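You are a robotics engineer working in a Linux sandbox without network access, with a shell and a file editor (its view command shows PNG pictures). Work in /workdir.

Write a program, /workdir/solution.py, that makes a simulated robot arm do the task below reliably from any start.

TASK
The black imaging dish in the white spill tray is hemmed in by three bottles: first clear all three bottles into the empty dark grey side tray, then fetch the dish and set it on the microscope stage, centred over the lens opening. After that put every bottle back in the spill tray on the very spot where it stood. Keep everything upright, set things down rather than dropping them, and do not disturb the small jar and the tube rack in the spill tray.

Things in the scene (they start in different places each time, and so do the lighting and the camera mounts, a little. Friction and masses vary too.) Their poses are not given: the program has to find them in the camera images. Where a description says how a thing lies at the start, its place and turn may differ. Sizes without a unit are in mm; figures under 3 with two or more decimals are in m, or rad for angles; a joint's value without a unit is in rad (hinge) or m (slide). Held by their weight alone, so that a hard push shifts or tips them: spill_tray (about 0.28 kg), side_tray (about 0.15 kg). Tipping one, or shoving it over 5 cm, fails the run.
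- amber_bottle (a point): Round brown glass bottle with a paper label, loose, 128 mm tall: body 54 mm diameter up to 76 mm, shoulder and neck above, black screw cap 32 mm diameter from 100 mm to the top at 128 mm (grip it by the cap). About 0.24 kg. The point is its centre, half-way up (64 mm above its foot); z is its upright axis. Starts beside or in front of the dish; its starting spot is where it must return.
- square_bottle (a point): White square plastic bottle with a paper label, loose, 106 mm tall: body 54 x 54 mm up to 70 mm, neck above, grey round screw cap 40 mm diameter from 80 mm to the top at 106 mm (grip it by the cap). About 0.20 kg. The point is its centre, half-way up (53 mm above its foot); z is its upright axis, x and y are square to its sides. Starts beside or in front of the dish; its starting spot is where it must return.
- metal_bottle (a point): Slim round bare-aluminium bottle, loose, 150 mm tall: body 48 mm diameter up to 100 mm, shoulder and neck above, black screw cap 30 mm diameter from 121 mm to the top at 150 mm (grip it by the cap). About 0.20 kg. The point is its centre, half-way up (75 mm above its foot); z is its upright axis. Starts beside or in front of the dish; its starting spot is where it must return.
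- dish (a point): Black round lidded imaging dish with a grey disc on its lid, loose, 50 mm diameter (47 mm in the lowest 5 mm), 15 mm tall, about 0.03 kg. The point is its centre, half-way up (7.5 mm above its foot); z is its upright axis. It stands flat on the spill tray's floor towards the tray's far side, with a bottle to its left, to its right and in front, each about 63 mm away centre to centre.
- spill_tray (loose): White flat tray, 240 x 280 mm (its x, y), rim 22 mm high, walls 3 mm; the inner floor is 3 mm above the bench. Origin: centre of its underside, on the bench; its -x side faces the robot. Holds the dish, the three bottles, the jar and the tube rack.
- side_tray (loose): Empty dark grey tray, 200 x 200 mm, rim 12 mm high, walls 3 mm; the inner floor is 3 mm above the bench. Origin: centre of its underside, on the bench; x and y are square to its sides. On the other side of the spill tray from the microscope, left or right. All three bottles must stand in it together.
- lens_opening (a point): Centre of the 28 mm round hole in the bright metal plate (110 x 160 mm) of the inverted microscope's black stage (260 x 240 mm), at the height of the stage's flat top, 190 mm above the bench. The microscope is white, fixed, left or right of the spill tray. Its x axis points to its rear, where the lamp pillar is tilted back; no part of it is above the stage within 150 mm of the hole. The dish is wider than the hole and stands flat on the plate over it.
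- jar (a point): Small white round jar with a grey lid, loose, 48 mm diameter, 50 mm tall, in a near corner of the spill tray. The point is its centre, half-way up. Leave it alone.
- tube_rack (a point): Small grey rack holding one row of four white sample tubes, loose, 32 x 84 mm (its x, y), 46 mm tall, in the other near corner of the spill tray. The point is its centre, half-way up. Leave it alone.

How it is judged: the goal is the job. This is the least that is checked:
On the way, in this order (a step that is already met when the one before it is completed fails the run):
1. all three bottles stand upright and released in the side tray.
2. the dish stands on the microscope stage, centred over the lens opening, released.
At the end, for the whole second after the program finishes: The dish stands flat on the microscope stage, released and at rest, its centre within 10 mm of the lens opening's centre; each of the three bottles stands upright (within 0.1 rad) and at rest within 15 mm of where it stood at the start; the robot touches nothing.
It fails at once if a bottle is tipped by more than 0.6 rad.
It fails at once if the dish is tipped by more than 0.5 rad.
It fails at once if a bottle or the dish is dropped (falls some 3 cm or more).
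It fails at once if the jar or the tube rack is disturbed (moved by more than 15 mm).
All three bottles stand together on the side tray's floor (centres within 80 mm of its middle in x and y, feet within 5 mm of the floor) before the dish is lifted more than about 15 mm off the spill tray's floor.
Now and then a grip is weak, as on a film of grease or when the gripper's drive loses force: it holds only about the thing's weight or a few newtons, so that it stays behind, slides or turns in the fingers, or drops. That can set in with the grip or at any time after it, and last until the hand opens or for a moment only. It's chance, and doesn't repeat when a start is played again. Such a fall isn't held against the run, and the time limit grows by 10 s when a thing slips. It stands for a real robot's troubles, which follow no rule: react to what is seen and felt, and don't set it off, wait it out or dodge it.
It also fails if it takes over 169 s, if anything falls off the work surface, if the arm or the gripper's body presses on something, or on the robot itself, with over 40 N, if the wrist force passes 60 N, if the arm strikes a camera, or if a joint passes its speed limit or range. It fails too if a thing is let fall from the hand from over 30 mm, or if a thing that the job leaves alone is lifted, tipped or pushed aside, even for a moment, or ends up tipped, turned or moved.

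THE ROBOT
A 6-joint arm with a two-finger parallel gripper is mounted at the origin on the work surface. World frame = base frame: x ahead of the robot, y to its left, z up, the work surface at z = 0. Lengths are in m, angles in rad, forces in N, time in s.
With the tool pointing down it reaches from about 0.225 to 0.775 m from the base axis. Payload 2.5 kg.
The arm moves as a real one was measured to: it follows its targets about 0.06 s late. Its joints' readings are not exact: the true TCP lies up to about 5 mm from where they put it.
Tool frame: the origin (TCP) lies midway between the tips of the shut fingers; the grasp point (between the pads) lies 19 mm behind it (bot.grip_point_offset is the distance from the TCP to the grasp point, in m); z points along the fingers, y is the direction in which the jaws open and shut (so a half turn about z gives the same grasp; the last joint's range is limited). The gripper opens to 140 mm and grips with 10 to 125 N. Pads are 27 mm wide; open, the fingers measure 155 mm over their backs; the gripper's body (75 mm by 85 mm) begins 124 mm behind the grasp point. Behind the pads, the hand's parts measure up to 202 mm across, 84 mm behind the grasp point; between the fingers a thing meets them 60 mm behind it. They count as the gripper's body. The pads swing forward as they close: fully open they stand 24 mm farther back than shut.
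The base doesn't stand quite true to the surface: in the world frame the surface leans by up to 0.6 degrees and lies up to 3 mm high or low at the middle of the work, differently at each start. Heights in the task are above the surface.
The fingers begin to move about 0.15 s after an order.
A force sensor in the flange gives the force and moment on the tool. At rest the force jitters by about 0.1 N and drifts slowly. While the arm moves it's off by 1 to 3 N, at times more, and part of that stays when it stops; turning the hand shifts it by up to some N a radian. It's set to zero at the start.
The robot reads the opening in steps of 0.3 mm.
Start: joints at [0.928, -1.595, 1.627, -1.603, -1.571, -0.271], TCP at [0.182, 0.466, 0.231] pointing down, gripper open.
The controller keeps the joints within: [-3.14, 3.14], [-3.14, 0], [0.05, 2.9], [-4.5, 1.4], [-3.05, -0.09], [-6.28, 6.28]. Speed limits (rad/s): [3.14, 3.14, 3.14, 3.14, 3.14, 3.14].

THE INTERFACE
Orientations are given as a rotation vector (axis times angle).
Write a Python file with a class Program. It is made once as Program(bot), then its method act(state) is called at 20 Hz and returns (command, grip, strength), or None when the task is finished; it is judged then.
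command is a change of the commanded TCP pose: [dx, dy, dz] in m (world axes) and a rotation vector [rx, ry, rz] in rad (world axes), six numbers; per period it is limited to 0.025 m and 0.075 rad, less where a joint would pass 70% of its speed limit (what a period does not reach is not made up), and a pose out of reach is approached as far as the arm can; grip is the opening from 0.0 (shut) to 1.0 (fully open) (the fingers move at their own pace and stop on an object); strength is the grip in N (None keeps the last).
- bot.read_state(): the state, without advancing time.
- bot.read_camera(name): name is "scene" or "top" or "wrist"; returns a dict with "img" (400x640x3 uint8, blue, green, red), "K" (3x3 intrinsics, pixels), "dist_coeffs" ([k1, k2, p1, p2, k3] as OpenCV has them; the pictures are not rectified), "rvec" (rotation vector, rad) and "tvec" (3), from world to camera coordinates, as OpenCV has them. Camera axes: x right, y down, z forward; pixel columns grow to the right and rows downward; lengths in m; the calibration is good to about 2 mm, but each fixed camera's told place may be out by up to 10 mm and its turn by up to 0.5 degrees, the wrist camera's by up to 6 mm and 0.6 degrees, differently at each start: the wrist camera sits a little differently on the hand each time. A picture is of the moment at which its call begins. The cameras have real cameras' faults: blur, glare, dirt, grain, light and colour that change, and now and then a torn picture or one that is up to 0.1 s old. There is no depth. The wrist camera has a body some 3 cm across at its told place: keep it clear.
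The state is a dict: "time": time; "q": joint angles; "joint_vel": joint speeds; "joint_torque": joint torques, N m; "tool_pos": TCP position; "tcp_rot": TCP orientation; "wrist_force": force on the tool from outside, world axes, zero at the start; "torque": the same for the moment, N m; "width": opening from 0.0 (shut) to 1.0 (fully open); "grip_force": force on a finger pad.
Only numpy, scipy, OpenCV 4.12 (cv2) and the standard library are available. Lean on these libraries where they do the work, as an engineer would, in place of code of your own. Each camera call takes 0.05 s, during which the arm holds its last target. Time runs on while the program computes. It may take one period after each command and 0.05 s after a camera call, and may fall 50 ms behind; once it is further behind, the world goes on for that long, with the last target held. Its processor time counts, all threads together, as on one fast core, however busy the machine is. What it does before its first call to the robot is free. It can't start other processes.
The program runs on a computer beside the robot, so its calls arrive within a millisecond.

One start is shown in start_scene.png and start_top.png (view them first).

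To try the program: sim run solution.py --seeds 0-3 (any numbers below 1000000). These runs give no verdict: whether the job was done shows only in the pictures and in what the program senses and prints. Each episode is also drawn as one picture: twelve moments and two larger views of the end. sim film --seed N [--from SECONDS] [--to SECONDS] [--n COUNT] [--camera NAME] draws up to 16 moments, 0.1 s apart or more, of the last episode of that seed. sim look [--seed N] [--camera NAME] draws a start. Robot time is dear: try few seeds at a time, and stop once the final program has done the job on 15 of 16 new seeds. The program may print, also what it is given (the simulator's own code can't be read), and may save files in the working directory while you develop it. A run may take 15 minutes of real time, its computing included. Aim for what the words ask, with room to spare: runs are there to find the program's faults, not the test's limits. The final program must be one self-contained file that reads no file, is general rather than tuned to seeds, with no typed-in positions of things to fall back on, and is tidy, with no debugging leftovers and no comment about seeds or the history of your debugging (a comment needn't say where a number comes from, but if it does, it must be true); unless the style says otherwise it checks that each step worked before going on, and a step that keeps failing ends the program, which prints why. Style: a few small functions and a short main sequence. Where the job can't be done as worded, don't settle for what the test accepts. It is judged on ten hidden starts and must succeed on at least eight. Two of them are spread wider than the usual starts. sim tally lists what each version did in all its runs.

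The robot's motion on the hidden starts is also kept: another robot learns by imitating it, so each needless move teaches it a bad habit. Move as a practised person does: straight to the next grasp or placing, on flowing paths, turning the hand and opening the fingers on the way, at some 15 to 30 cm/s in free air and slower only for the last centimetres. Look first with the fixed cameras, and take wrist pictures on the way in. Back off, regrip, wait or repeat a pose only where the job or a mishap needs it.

View /workdir/start_scene.png

View /workdir/start_top.png

```bash
cd /workdir; ls -la; sim --help; sim run --help; sim look --help; sim film --help; nproc; python3 -c "import cv2,scipy,numpy;print(cv2.__version__,scipy.__version__,numpy.__version__)"
```

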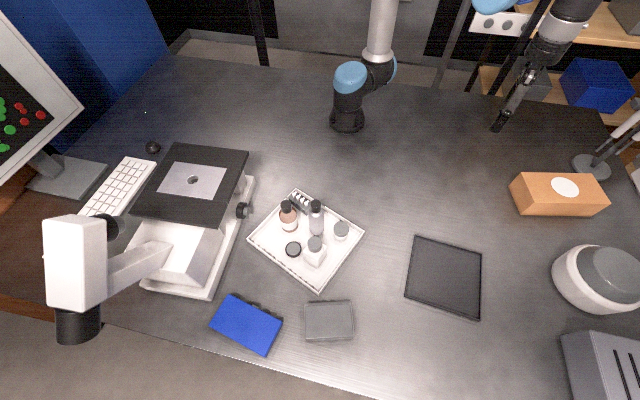

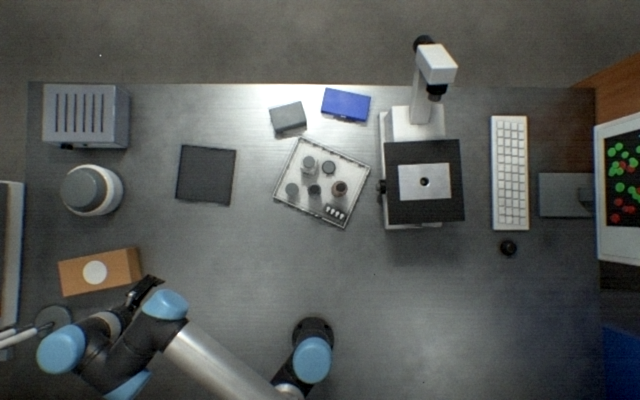

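```text
total 808
drwxr-xr-x  3 agent agent   4096 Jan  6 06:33 .
drwxr-xr-x 23 root  root    4096 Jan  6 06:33 ..
drwxr-xr-x  2 agent agent   4096 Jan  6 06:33 pics
-rw-r--r--  1 agent agent 477674 Jan  1  1970 start_scene.png
-rw-r--r--  1 agent agent 334976 Jan  1  1970 start_top.png
usage: sim [-h] {run,look,film,tally} ...

positional arguments:
  {run,look,film,tally}

options:
  -h, --help            show this help message and exit
usage: sim run [-h] [--seeds SEEDS] [--film] program

positional arguments:
  program

options:
  -h, --help     show this help message and exit
  --seeds SEEDS
  --film
usage: sim look [-h] [--seed SEED] [--camera CAMERA]

options:
  -h, --help       show this help message and exit
  --seed SEED
  --camera CAMERA
usage: sim film [-h] [--seed SEED] [--from START] [--to STOP] [--n N]
                [--camera CAMERA]

options:
  -h, --help       show this help message and exit
  --seed SEED
  --from START
  --to STOP
  --n N
  --camera CAMERA
4
4.12.0 1.16.1 2.3.5
```

```bash
cd /workdir; sim look --seed 1; sim look --seed 2 --camera wrist; ls -la pics; sim tally
```

```text
picture: /workdir/pics/look_1.png
picture: /workdir/pics/look_2.png
total 564
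drwxr-xr-x 2 agent agent   4096 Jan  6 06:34 .
drwxr-xr-x 3 agent agent   4096 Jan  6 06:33 ..
-rw-r--r-- 1 agent agent 303803 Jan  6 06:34 look_1.png
-rw-r--r-- 1 agent agent 260569 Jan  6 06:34 look_2.png
no runs yet
```

View /workdir/pics/look_1.png

View /workdir/pics/look_2.png

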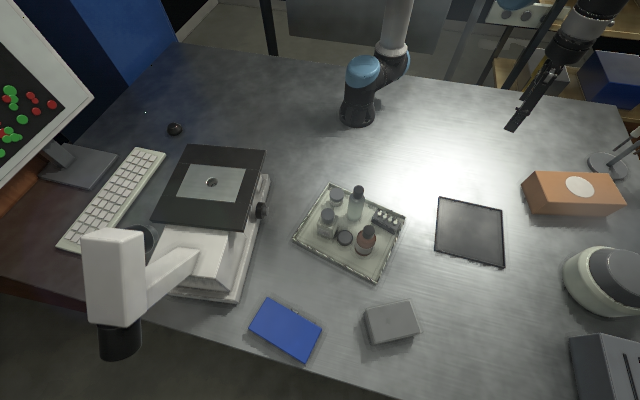

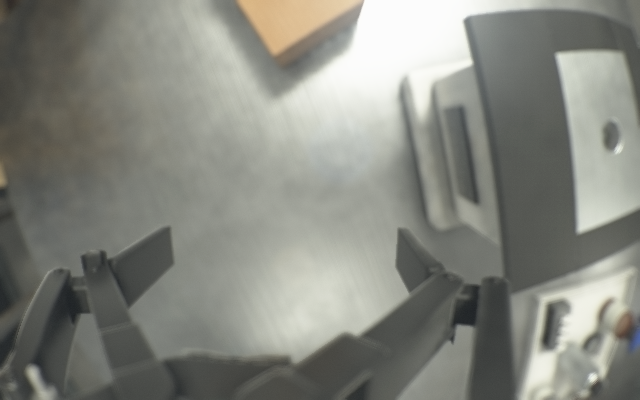

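```bash
cd /workdir; mkdir -p data dev; cat > dev/snap.py <<'E'
import pickle, os, glob, numpy as np
class Program:
    def __init__(s, bot): s.bot=bot
    def act(s, st):
        d={'state':st,'cams':{}}
        for n in ('top','scene','wrist'):
            d['cams'][n]=[s.bot.read_camera(n) for _ in range(3)]
        import hashlib
        h=hashlib.md5(np.array(d['cams']['top'][0]['tvec']).tobytes()).hexdigest()[:6]
        pickle.dump(d,open('/workdir/data/snap_%s.pkl'%h,'wb'))
        print('ID',h)
        return None
E
time sim run dev/snap.py --seeds 0-3; ls data pics
```

```text
seed 0: ran (1.75 s)
  peaks (forces smoothed over 0.04 s; joint_speed as a share of its limit): {'wrist_N': 0.02, 'joint_speed': 0.0}
  printed:
    ID 48c6b5
seed 1: ran (1.75 s)
  peaks (forces smoothed over 0.04 s; joint_speed as a share of its limit): {'wrist_N': 0.04, 'joint_speed': 0.0}
  printed:
    ID 47f69f
seed 2: ran (1.75 s)
  peaks (forces smoothed over 0.04 s; joint_speed as a share of its limit): {'wrist_N': 0.05, 'joint_speed': 0.0}
  printed:
    ID 0ff154
seed 3: ran (1.75 s)
  peaks (forces smoothed over 0.04 s; joint_speed as a share of its limit): {'wrist_N': 0.02, 'joint_speed': 0.0}
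  printed:
    ID 010751
4 run
data:
snap_010751.pkl
snap_0ff154.pkl
snap_47f69f.pkl
snap_48c6b5.pkl

pics:
look_1.png
look_2.png

real	0m12.917s
user	0m0.039s
sys	0m0.015s
```

```bash
cd /workdir; sim run dev/snap.py --seeds 4-23 > dev/snap.log; python3 - <<'E'
import re,os,pickle,numpy as np,cv2
m={0:'48c6b5',1:'47f69f',2:'0ff154',3:'010751'}
t=open('dev/snap.log').read()
for s,h in re.findall(r'seed (\d+):.*?ID (\w+)',t,re.S): m[int(s)]=h
for s,h in m.items(): os.rename(f'data/snap_{h}.pkl',f'data/s{s}.pkl')
np.set_printoptions(precision=4,suppress=True)
from scipy.spatial.transform import Rotation as R
for s in range(4):
    d=pickle.load(open(f'data/s{s}.pkl','rb'))
    print(d['state'])
    for n,c in d['cams'].items():
        c=c[0]; Rm=R.from_rotvec(np.ravel(c['rvec'])).as_matrix(); C=-Rm.T@np.ravel(c['tvec'])
        print(n,np.array(c['K']).ravel(),c['dist_coeffs'],C,Rm[2], list(c.keys()))
        if n=='wrist':
            Rt=R.from_rotvec(d['state']['tcp_rot']).as_matrix()
            print(' in tool',Rt.T@(C-d['state']['tool_pos']), '\n',Rt.T@Rm.T)
E
```

```text
{'time': 0.0, 'q': array([ 0.9277, -1.5945,  1.6272, -1.6035, -1.5708, -0.2713]), 'joint_vel': array([ 0.0017, -0.0013, -0.0033, -0.0018, -0.0032,  0.0003]), 'joint_torque': array([  0.0267, -22.782 , -23.6789,  -2.6723,  -0.0009,   0.019 ]), 'tool_pos': array([0.1816, 0.4658, 0.2312]), 'tcp_rot': array([ 2.5937,  1.7726, -0.    ]), 'wrist_force': array([0., 0., 0.]), 'torque': array([-0.0001, -0.0008,  0.0005]), 'grip_force': 0.0, 'width': 1.0001}
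top [355.3556   0.     319.5      0.     355.3556 199.5      0.       0.
   1.    ] [-0.05  0.06  0.    0.    0.  ] [ 0.4166 -0.0256  1.2871] [ 0.0705  0.0074 -0.9975] ['img', 'K', 'dist_coeffs', 'rvec', 'tvec']
scene [276.8148   0.     319.5      0.     276.8148 199.5      0.       0.
   1.    ] [ 0.001  -0.0002  0.      0.      0.    ] [0.9301 0.0632 0.803 ] [-0.5474 -0.1051 -0.8303] ['img', 'K', 'dist_coeffs', 'rvec', 'tvec']
wrist [346.68   0.   319.5    0.   346.25 199.5    0.     0.     1.  ] [-0.1986  0.02    0.      0.      0.    ] [0.2289 0.5188 0.455 ] [-0.0732 -0.1857 -0.9799] ['img', 'K', 'dist_coeffs', 'rvec', 'tvec']
 in tool [ 0.0665  0.0248 -0.2238] 
 [[-0.0001 -0.9799 -0.1996]
 [ 1.      0.0001 -0.0007]
 [ 0.0007 -0.1996  0.9799]]
{'time': 0.0, 'q': array([ 0.9277, -1.5945,  1.6272, -1.6035, -1.5708, -0.2713]), 'joint_vel': array([-0.0008,  0.0006, -0.0038,  0.0007,  0.0034,  0.0034]), 'joint_torque': array([ -0.1911, -22.4251, -23.6807,  -2.6839,   0.0459,   0.0443]), 'tool_pos': array([0.1816, 0.4658, 0.2312]), 'tcp_rot': array([2.5938, 1.7726, 0.    ]), 'wrist_force': array([0., 0., 0.]), 'torque': array([0.0092, 0.0062, 0.0035]), 'grip_force': 0.0, 'width': 1.0001}
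top [355.3556   0.     319.5      0.     355.3556 199.5      0.       0.
   1.    ] [-0.05  0.06  0.    0.    0.  ] [0.4213 0.0045 1.2637] [ 0.0655 -0.0219 -0.9976] ['img', 'K', 'dist_coeffs', 'rvec', 'tvec']
scene [276.8148   0.     319.5      0.     276.8148 199.5      0.       0.
   1.    ] [ 0.001  -0.0002  0.      0.      0.    ] [0.9224 0.09   0.7929] [-0.5084 -0.1411 -0.8495] ['img', 'K', 'dist_coeffs', 'rvec', 'tvec']
wrist [346.68   0.   319.5    0.   346.25 199.5    0.     0.     1.  ] [-0.1986  0.02    0.      0.      0.    ] [0.2289 0.5188 0.455 ] [-0.0732 -0.1857 -0.9799] ['img', 'K', 'dist_coeffs', 'rvec', 'tvec']
 in tool [ 0.0665  0.0248 -0.2238] 
 [[-0.0001 -0.9799 -0.1996]
 [ 1.      0.0001 -0.0007]
 [ 0.0007 -0.1996  0.9799]]
{'time': 0.0, 'q': array([ 0.9277, -1.5945,  1.6272, -1.6035, -1.5708, -0.2713]), 'joint_vel': array([-0.0012, -0.0017,  0.0019,  0.0013,  0.0015, -0.0026]), 'joint_torque': array([  0.082 , -22.984 , -23.6734,  -2.6686,   0.0052,  -0.0343]), 'tool_pos': array([0.1816, 0.4658, 0.2312]), 'tcp_rot': array([2.5937, 1.7726, 0.    ]), 'wrist_force': array([0., 0., 0.]), 'torque': array([-0.0001,  0.0013,  0.001 ]), 'grip_force': 0.0, 'width': 1.0001}
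top [355.3556   0.     319.5      0.     355.3556 199.5      0.       0.
   1.    ] [-0.05  0.06  0.    0.    0.  ] [ 0.4099 -0.0356  1.268 ] [ 0.07    0.0388 -0.9968] ['img', 'K', 'dist_coeffs', 'rvec', 'tvec']
scene [276.8148   0.     319.5      0.     276.8148 199.5      0.       0.
   1.    ] [ 0.001  -0.0002  0.      0.      0.    ] [0.8998 0.0916 0.7914] [-0.5216 -0.1195 -0.8448] ['img', 'K', 'dist_coeffs', 'rvec', 'tvec']
wrist [346.68   0.   319.5    0.   346.25 199.5    0.     0.     1.  ] [-0.1986  0.02    0.      0.      0.    ] [0.2289 0.5188 0.455 ] [-0.0732 -0.1857 -0.9799] ['img', 'K', 'dist_coeffs', 'rvec', 'tvec']
 in tool [ 0.0665  0.0249 -0.2238] 
 [[-0.0001 -0.9799 -0.1996]
 [ 1.      0.0001 -0.0007]
 [ 0.0007 -0.1996  0.9799]]
{'time': 0.0, 'q': array([ 0.9277, -1.5945,  1.6272, -1.6035, -1.5708, -0.2713]), 'joint_vel': array([-0.002 ,  0.0017, -0.0004,  0.0029, -0.0014, -0.0017]), 'joint_torque': array([  0.2708, -23.123 , -23.6804,  -2.6125,   0.0444,  -0.0069]), 'tool_pos': array([0.1816, 0.4659, 0.2312]), 'tcp_rot': array([-2.5937, -1.7726, -0.    ]), 'wrist_force': array([0., 0., 0.]), 'torque': array([-0.0073,  0.0011,  0.0055]), 'grip_force': 0.0, 'width': 1.0001}
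top [355.3556   0.     319.5      0.     355.3556 199.5      0.       0.
   1.    ] [-0.05  0.06  0.    0.    0.  ] [ 0.4277 -0.0338  1.2979] [ 0.0405  0.0067 -0.9992] ['img', 'K', 'dist_coeffs', 'rvec', 'tvec']
scene [276.8148   0.     319.5      0.     276.8148 199.5      0.       0.
   1.    ] [ 0.001  -0.0002  0.      0.      0.    ] [0.9116 0.0955 0.7937] [-0.5261 -0.1568 -0.8358] ['img', 'K', 'dist_coeffs', 'rvec', 'tvec']
wrist [346.68   0.   319.5    0.   346.25 199.5    0.     0.     1.  ] [-0.1986  0.02    0.      0.      0.    ] [0.2289 0.5188 0.455 ] [-0.0732 -0.1857 -0.9799] ['img', 'K', 'dist_coeffs', 'rvec', 'tvec']
 in tool [ 0.0665  0.0249 -0.2238] 
 [[-0.0001 -0.9799 -0.1996]
 [ 1.      0.0001 -0.0007]
 [ 0.0007 -0.1996  0.9799]]
```

```bash
cd /workdir; cat > dev/u.py <<'E'
import pickle,numpy as np,cv2
from scipy.spatial.transform import Rotation as R
np.set_printoptions(precision=4,suppress=True,linewidth=150)
def load(s): return pickle.load(open(f'/workdir/data/s{s}.pkl','rb'))
def proj(c,P):
    P=np.asarray(P,float); sh=P.shape[:-1]
    return cv2.projectPoints(P.reshape(-1,3),np.array(c['rvec'],float),np.array(c['tvec'],float),np.array(c['K'],float),np.array(c['dist_coeffs'],float))[0].reshape(*sh,2)
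def grid(ims,n):
    while len(ims)%n: ims.append(np.zeros_like(ims[0]))
    return np.vstack([np.hstack(ims[i:i+n]) for i in range(0,len(ims),n)])
E
python3 - <<'E'
import sys; sys.path.insert(0,'dev')
from u import *
for n in ('top','scene'):
  for k in range(2):
    ims=[]
    for s in range(12*k,12*k+12):
        im=load(s)['cams'][n][0]['img'].copy()
        cv2.putText(im,str(s),(10,30),0,1,(0,255,255),2); ims.append(im)
    cv2.imwrite(f'pics/all_{n}{k}.png',grid(ims,3))
E
```

View /workdir/pics/all_top0.png

View /workdir/pics/all_scene0.png

View /workdir/pics/all_top1.png

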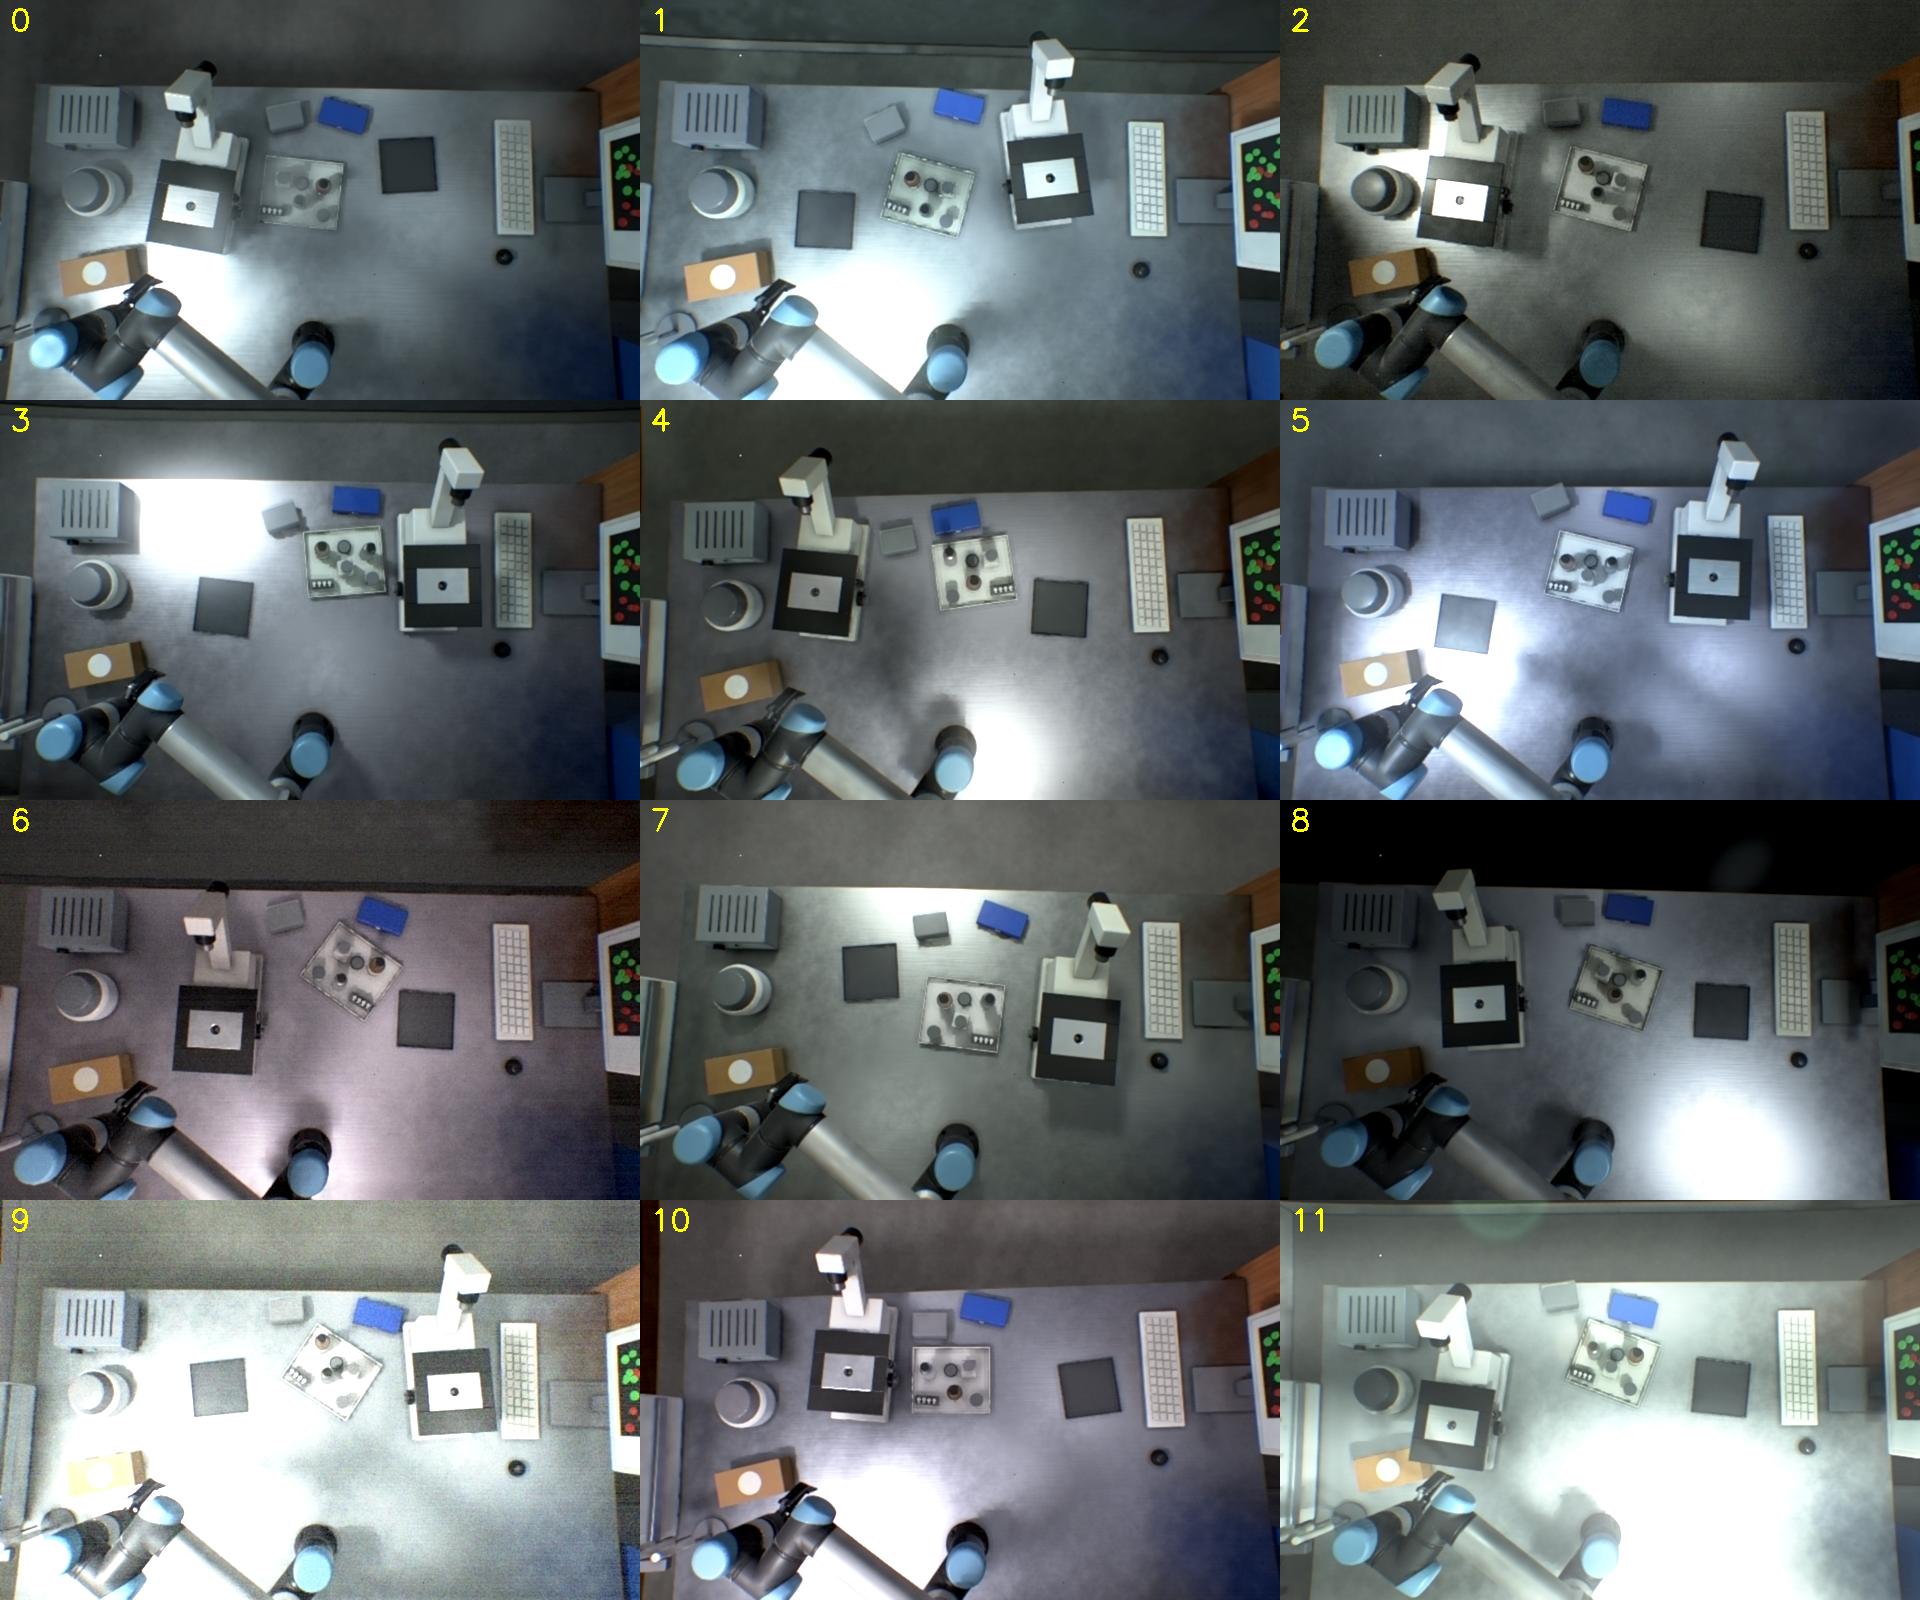

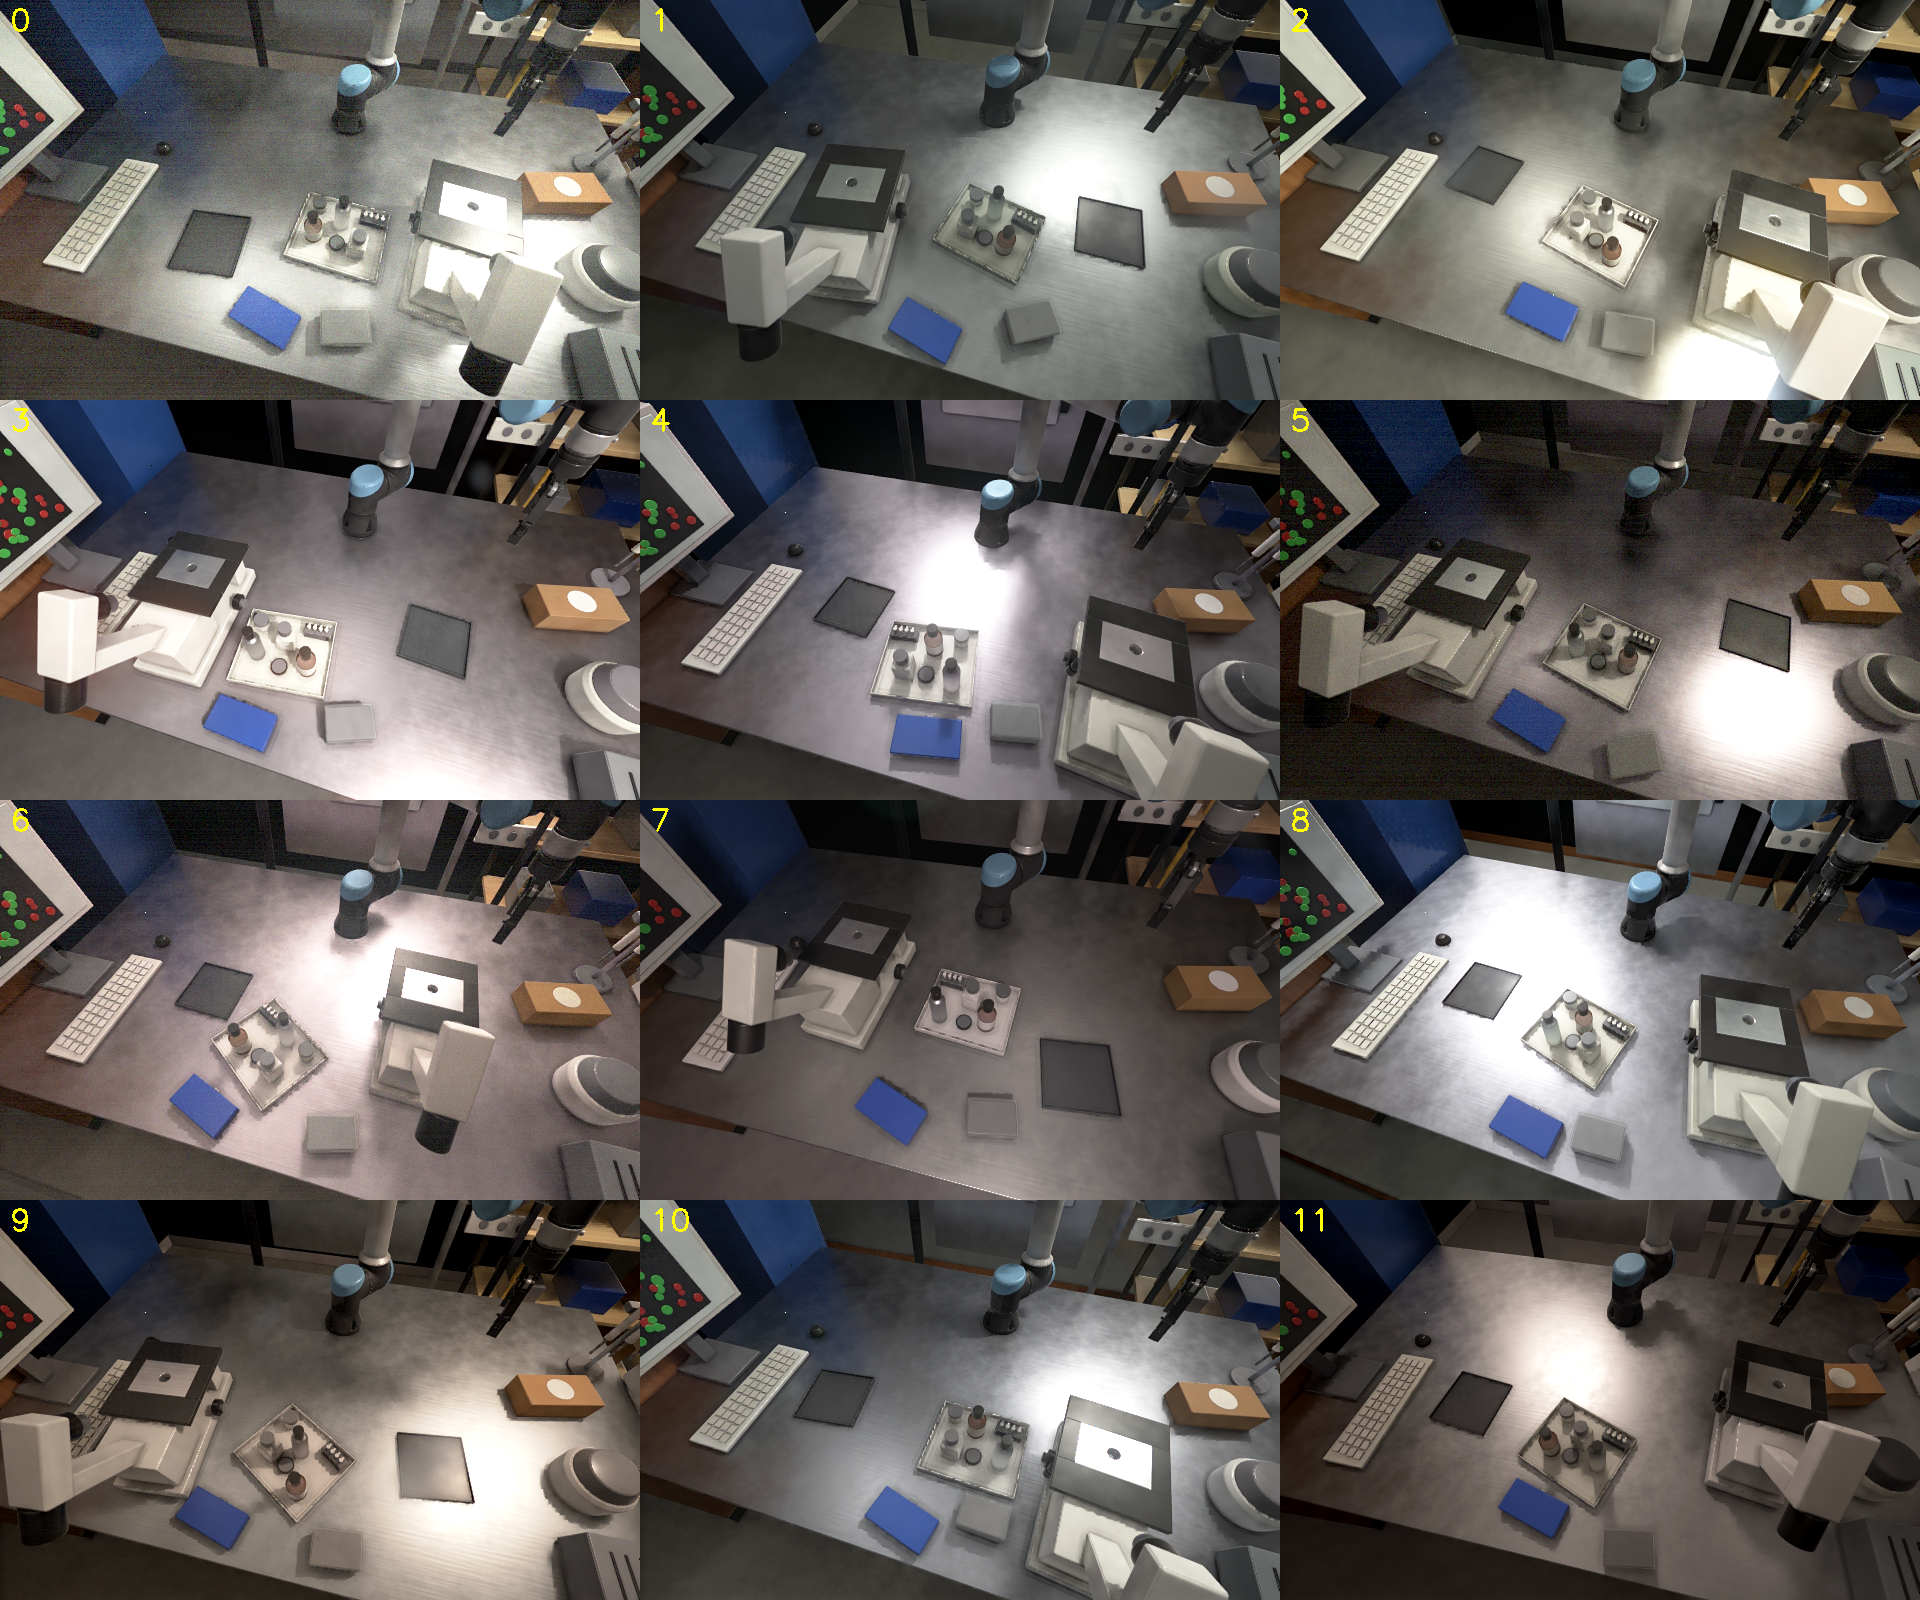

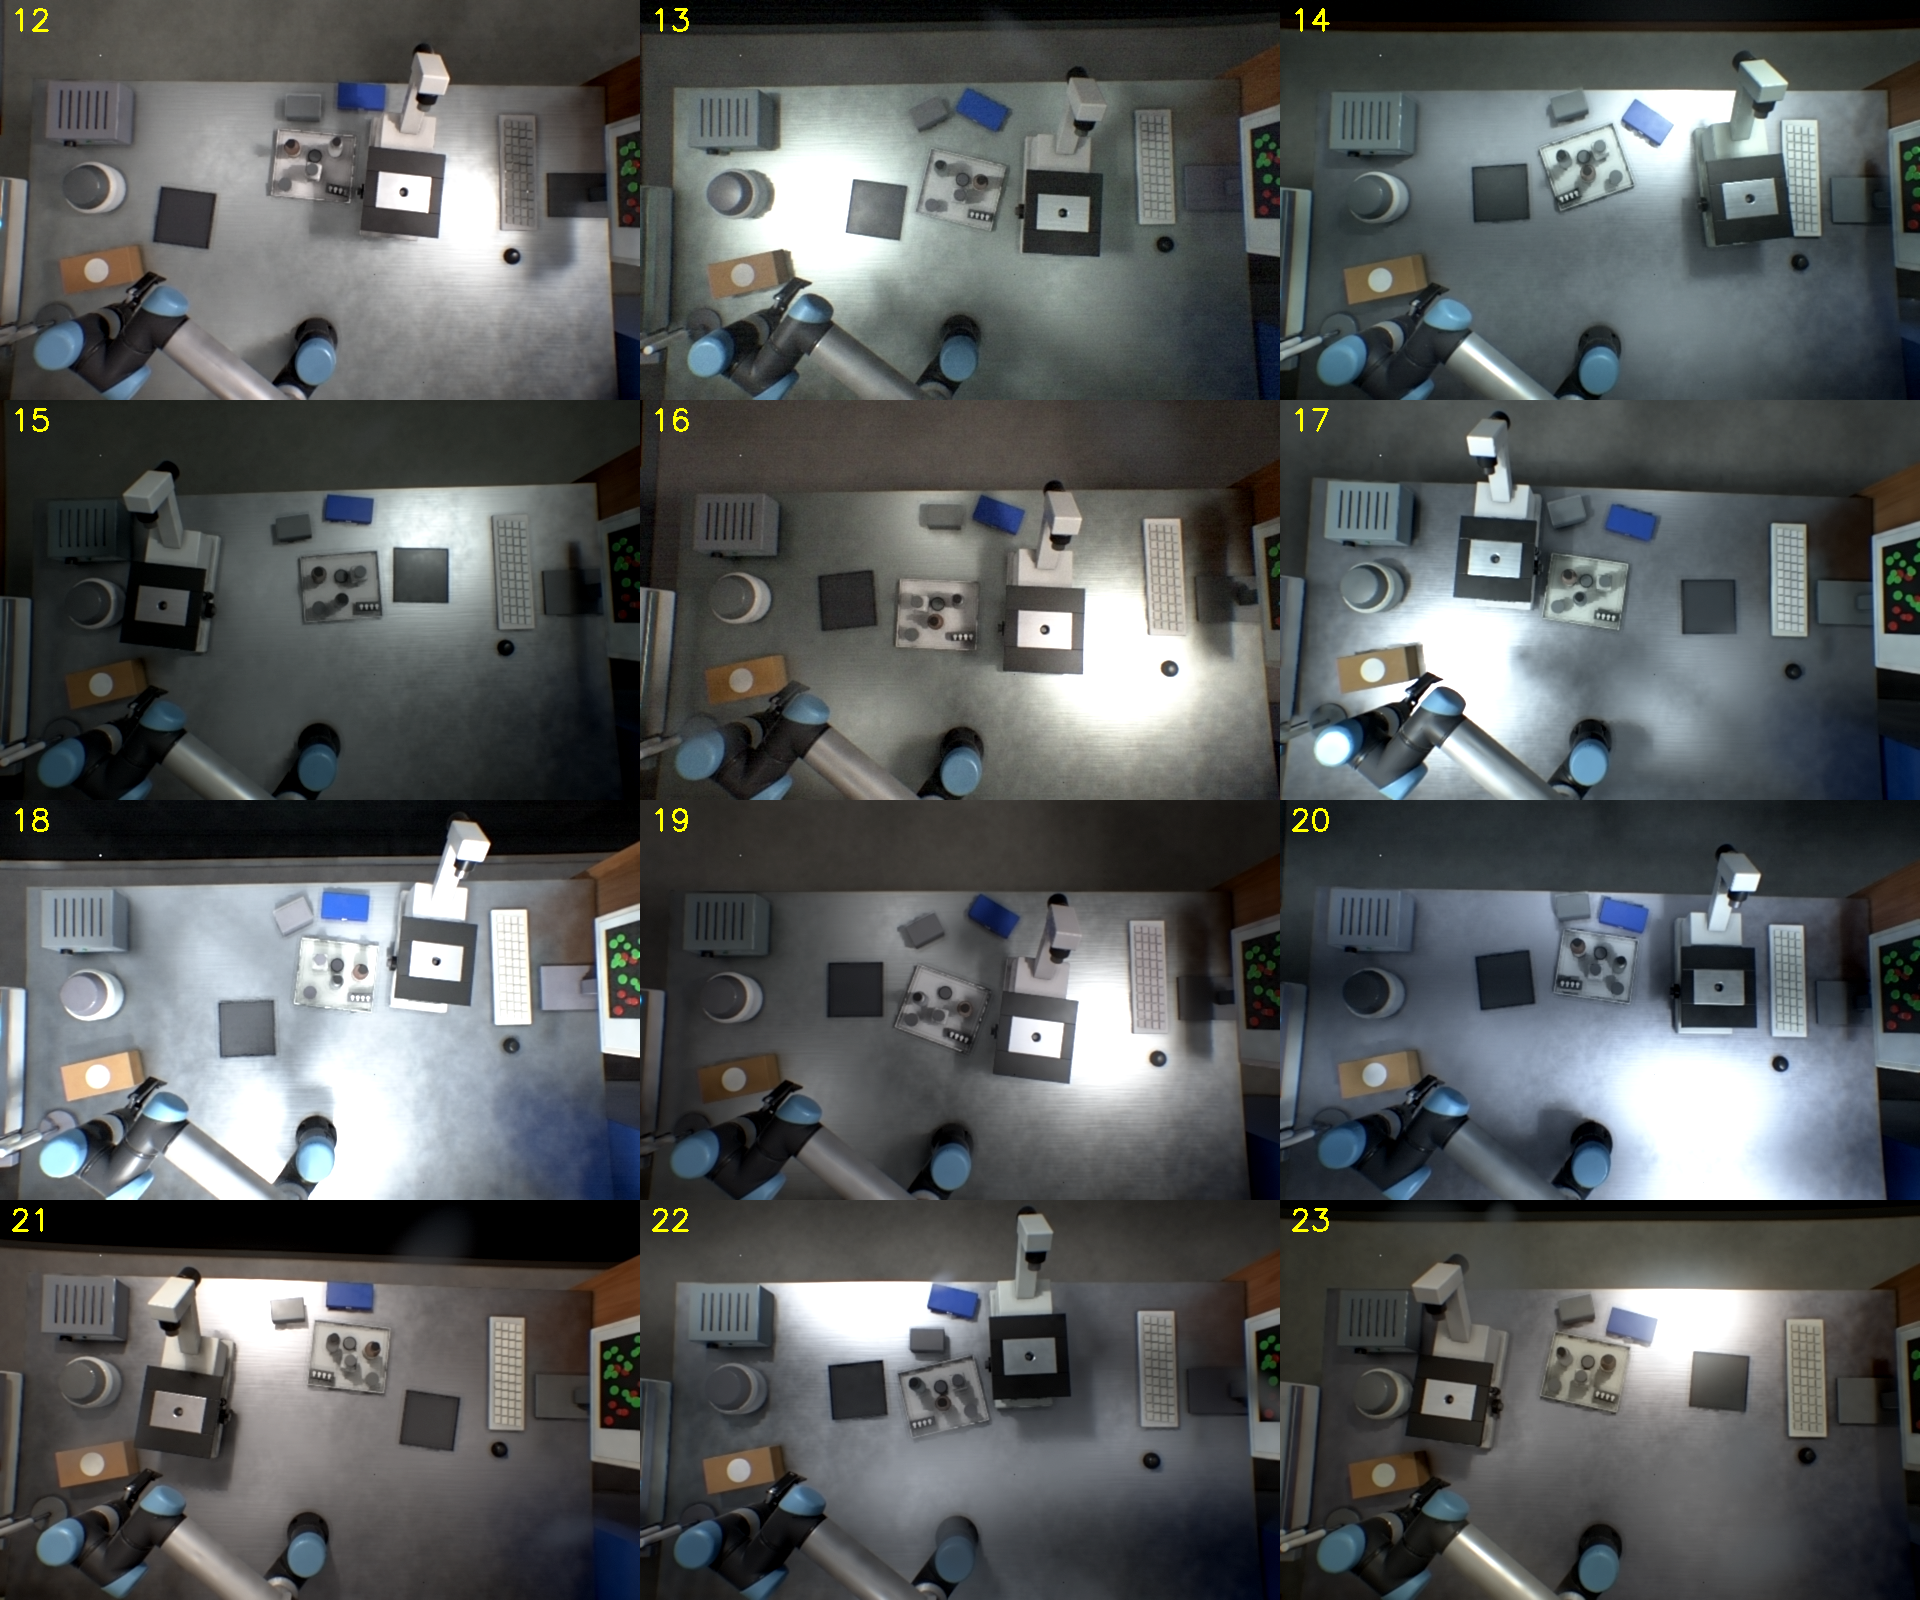

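```bash
cd /workdir; python3 - <<'E'
import sys; sys.path.insert(0,'dev')
from u import *
ims=[]
for s in (0,1,6,9,12,15):
    d=load(s)
    for n in ('top','scene'):
        c=d['cams'][n]; im=np.mean([k['img'] for k in c],0).astype(np.uint8)
        u,v=proj(c[0],[0.56,0,0.03]).astype(int)
        cr=im[v-65:v+65,u-78:u+78]
        ims.append(cv2.resize(cr,None,fx=3,fy=3,interpolation=cv2.INTER_CUBIC))
cv2.imwrite('pics/z.png',grid(ims,4))
E
```

View /workdir/pics/z.png

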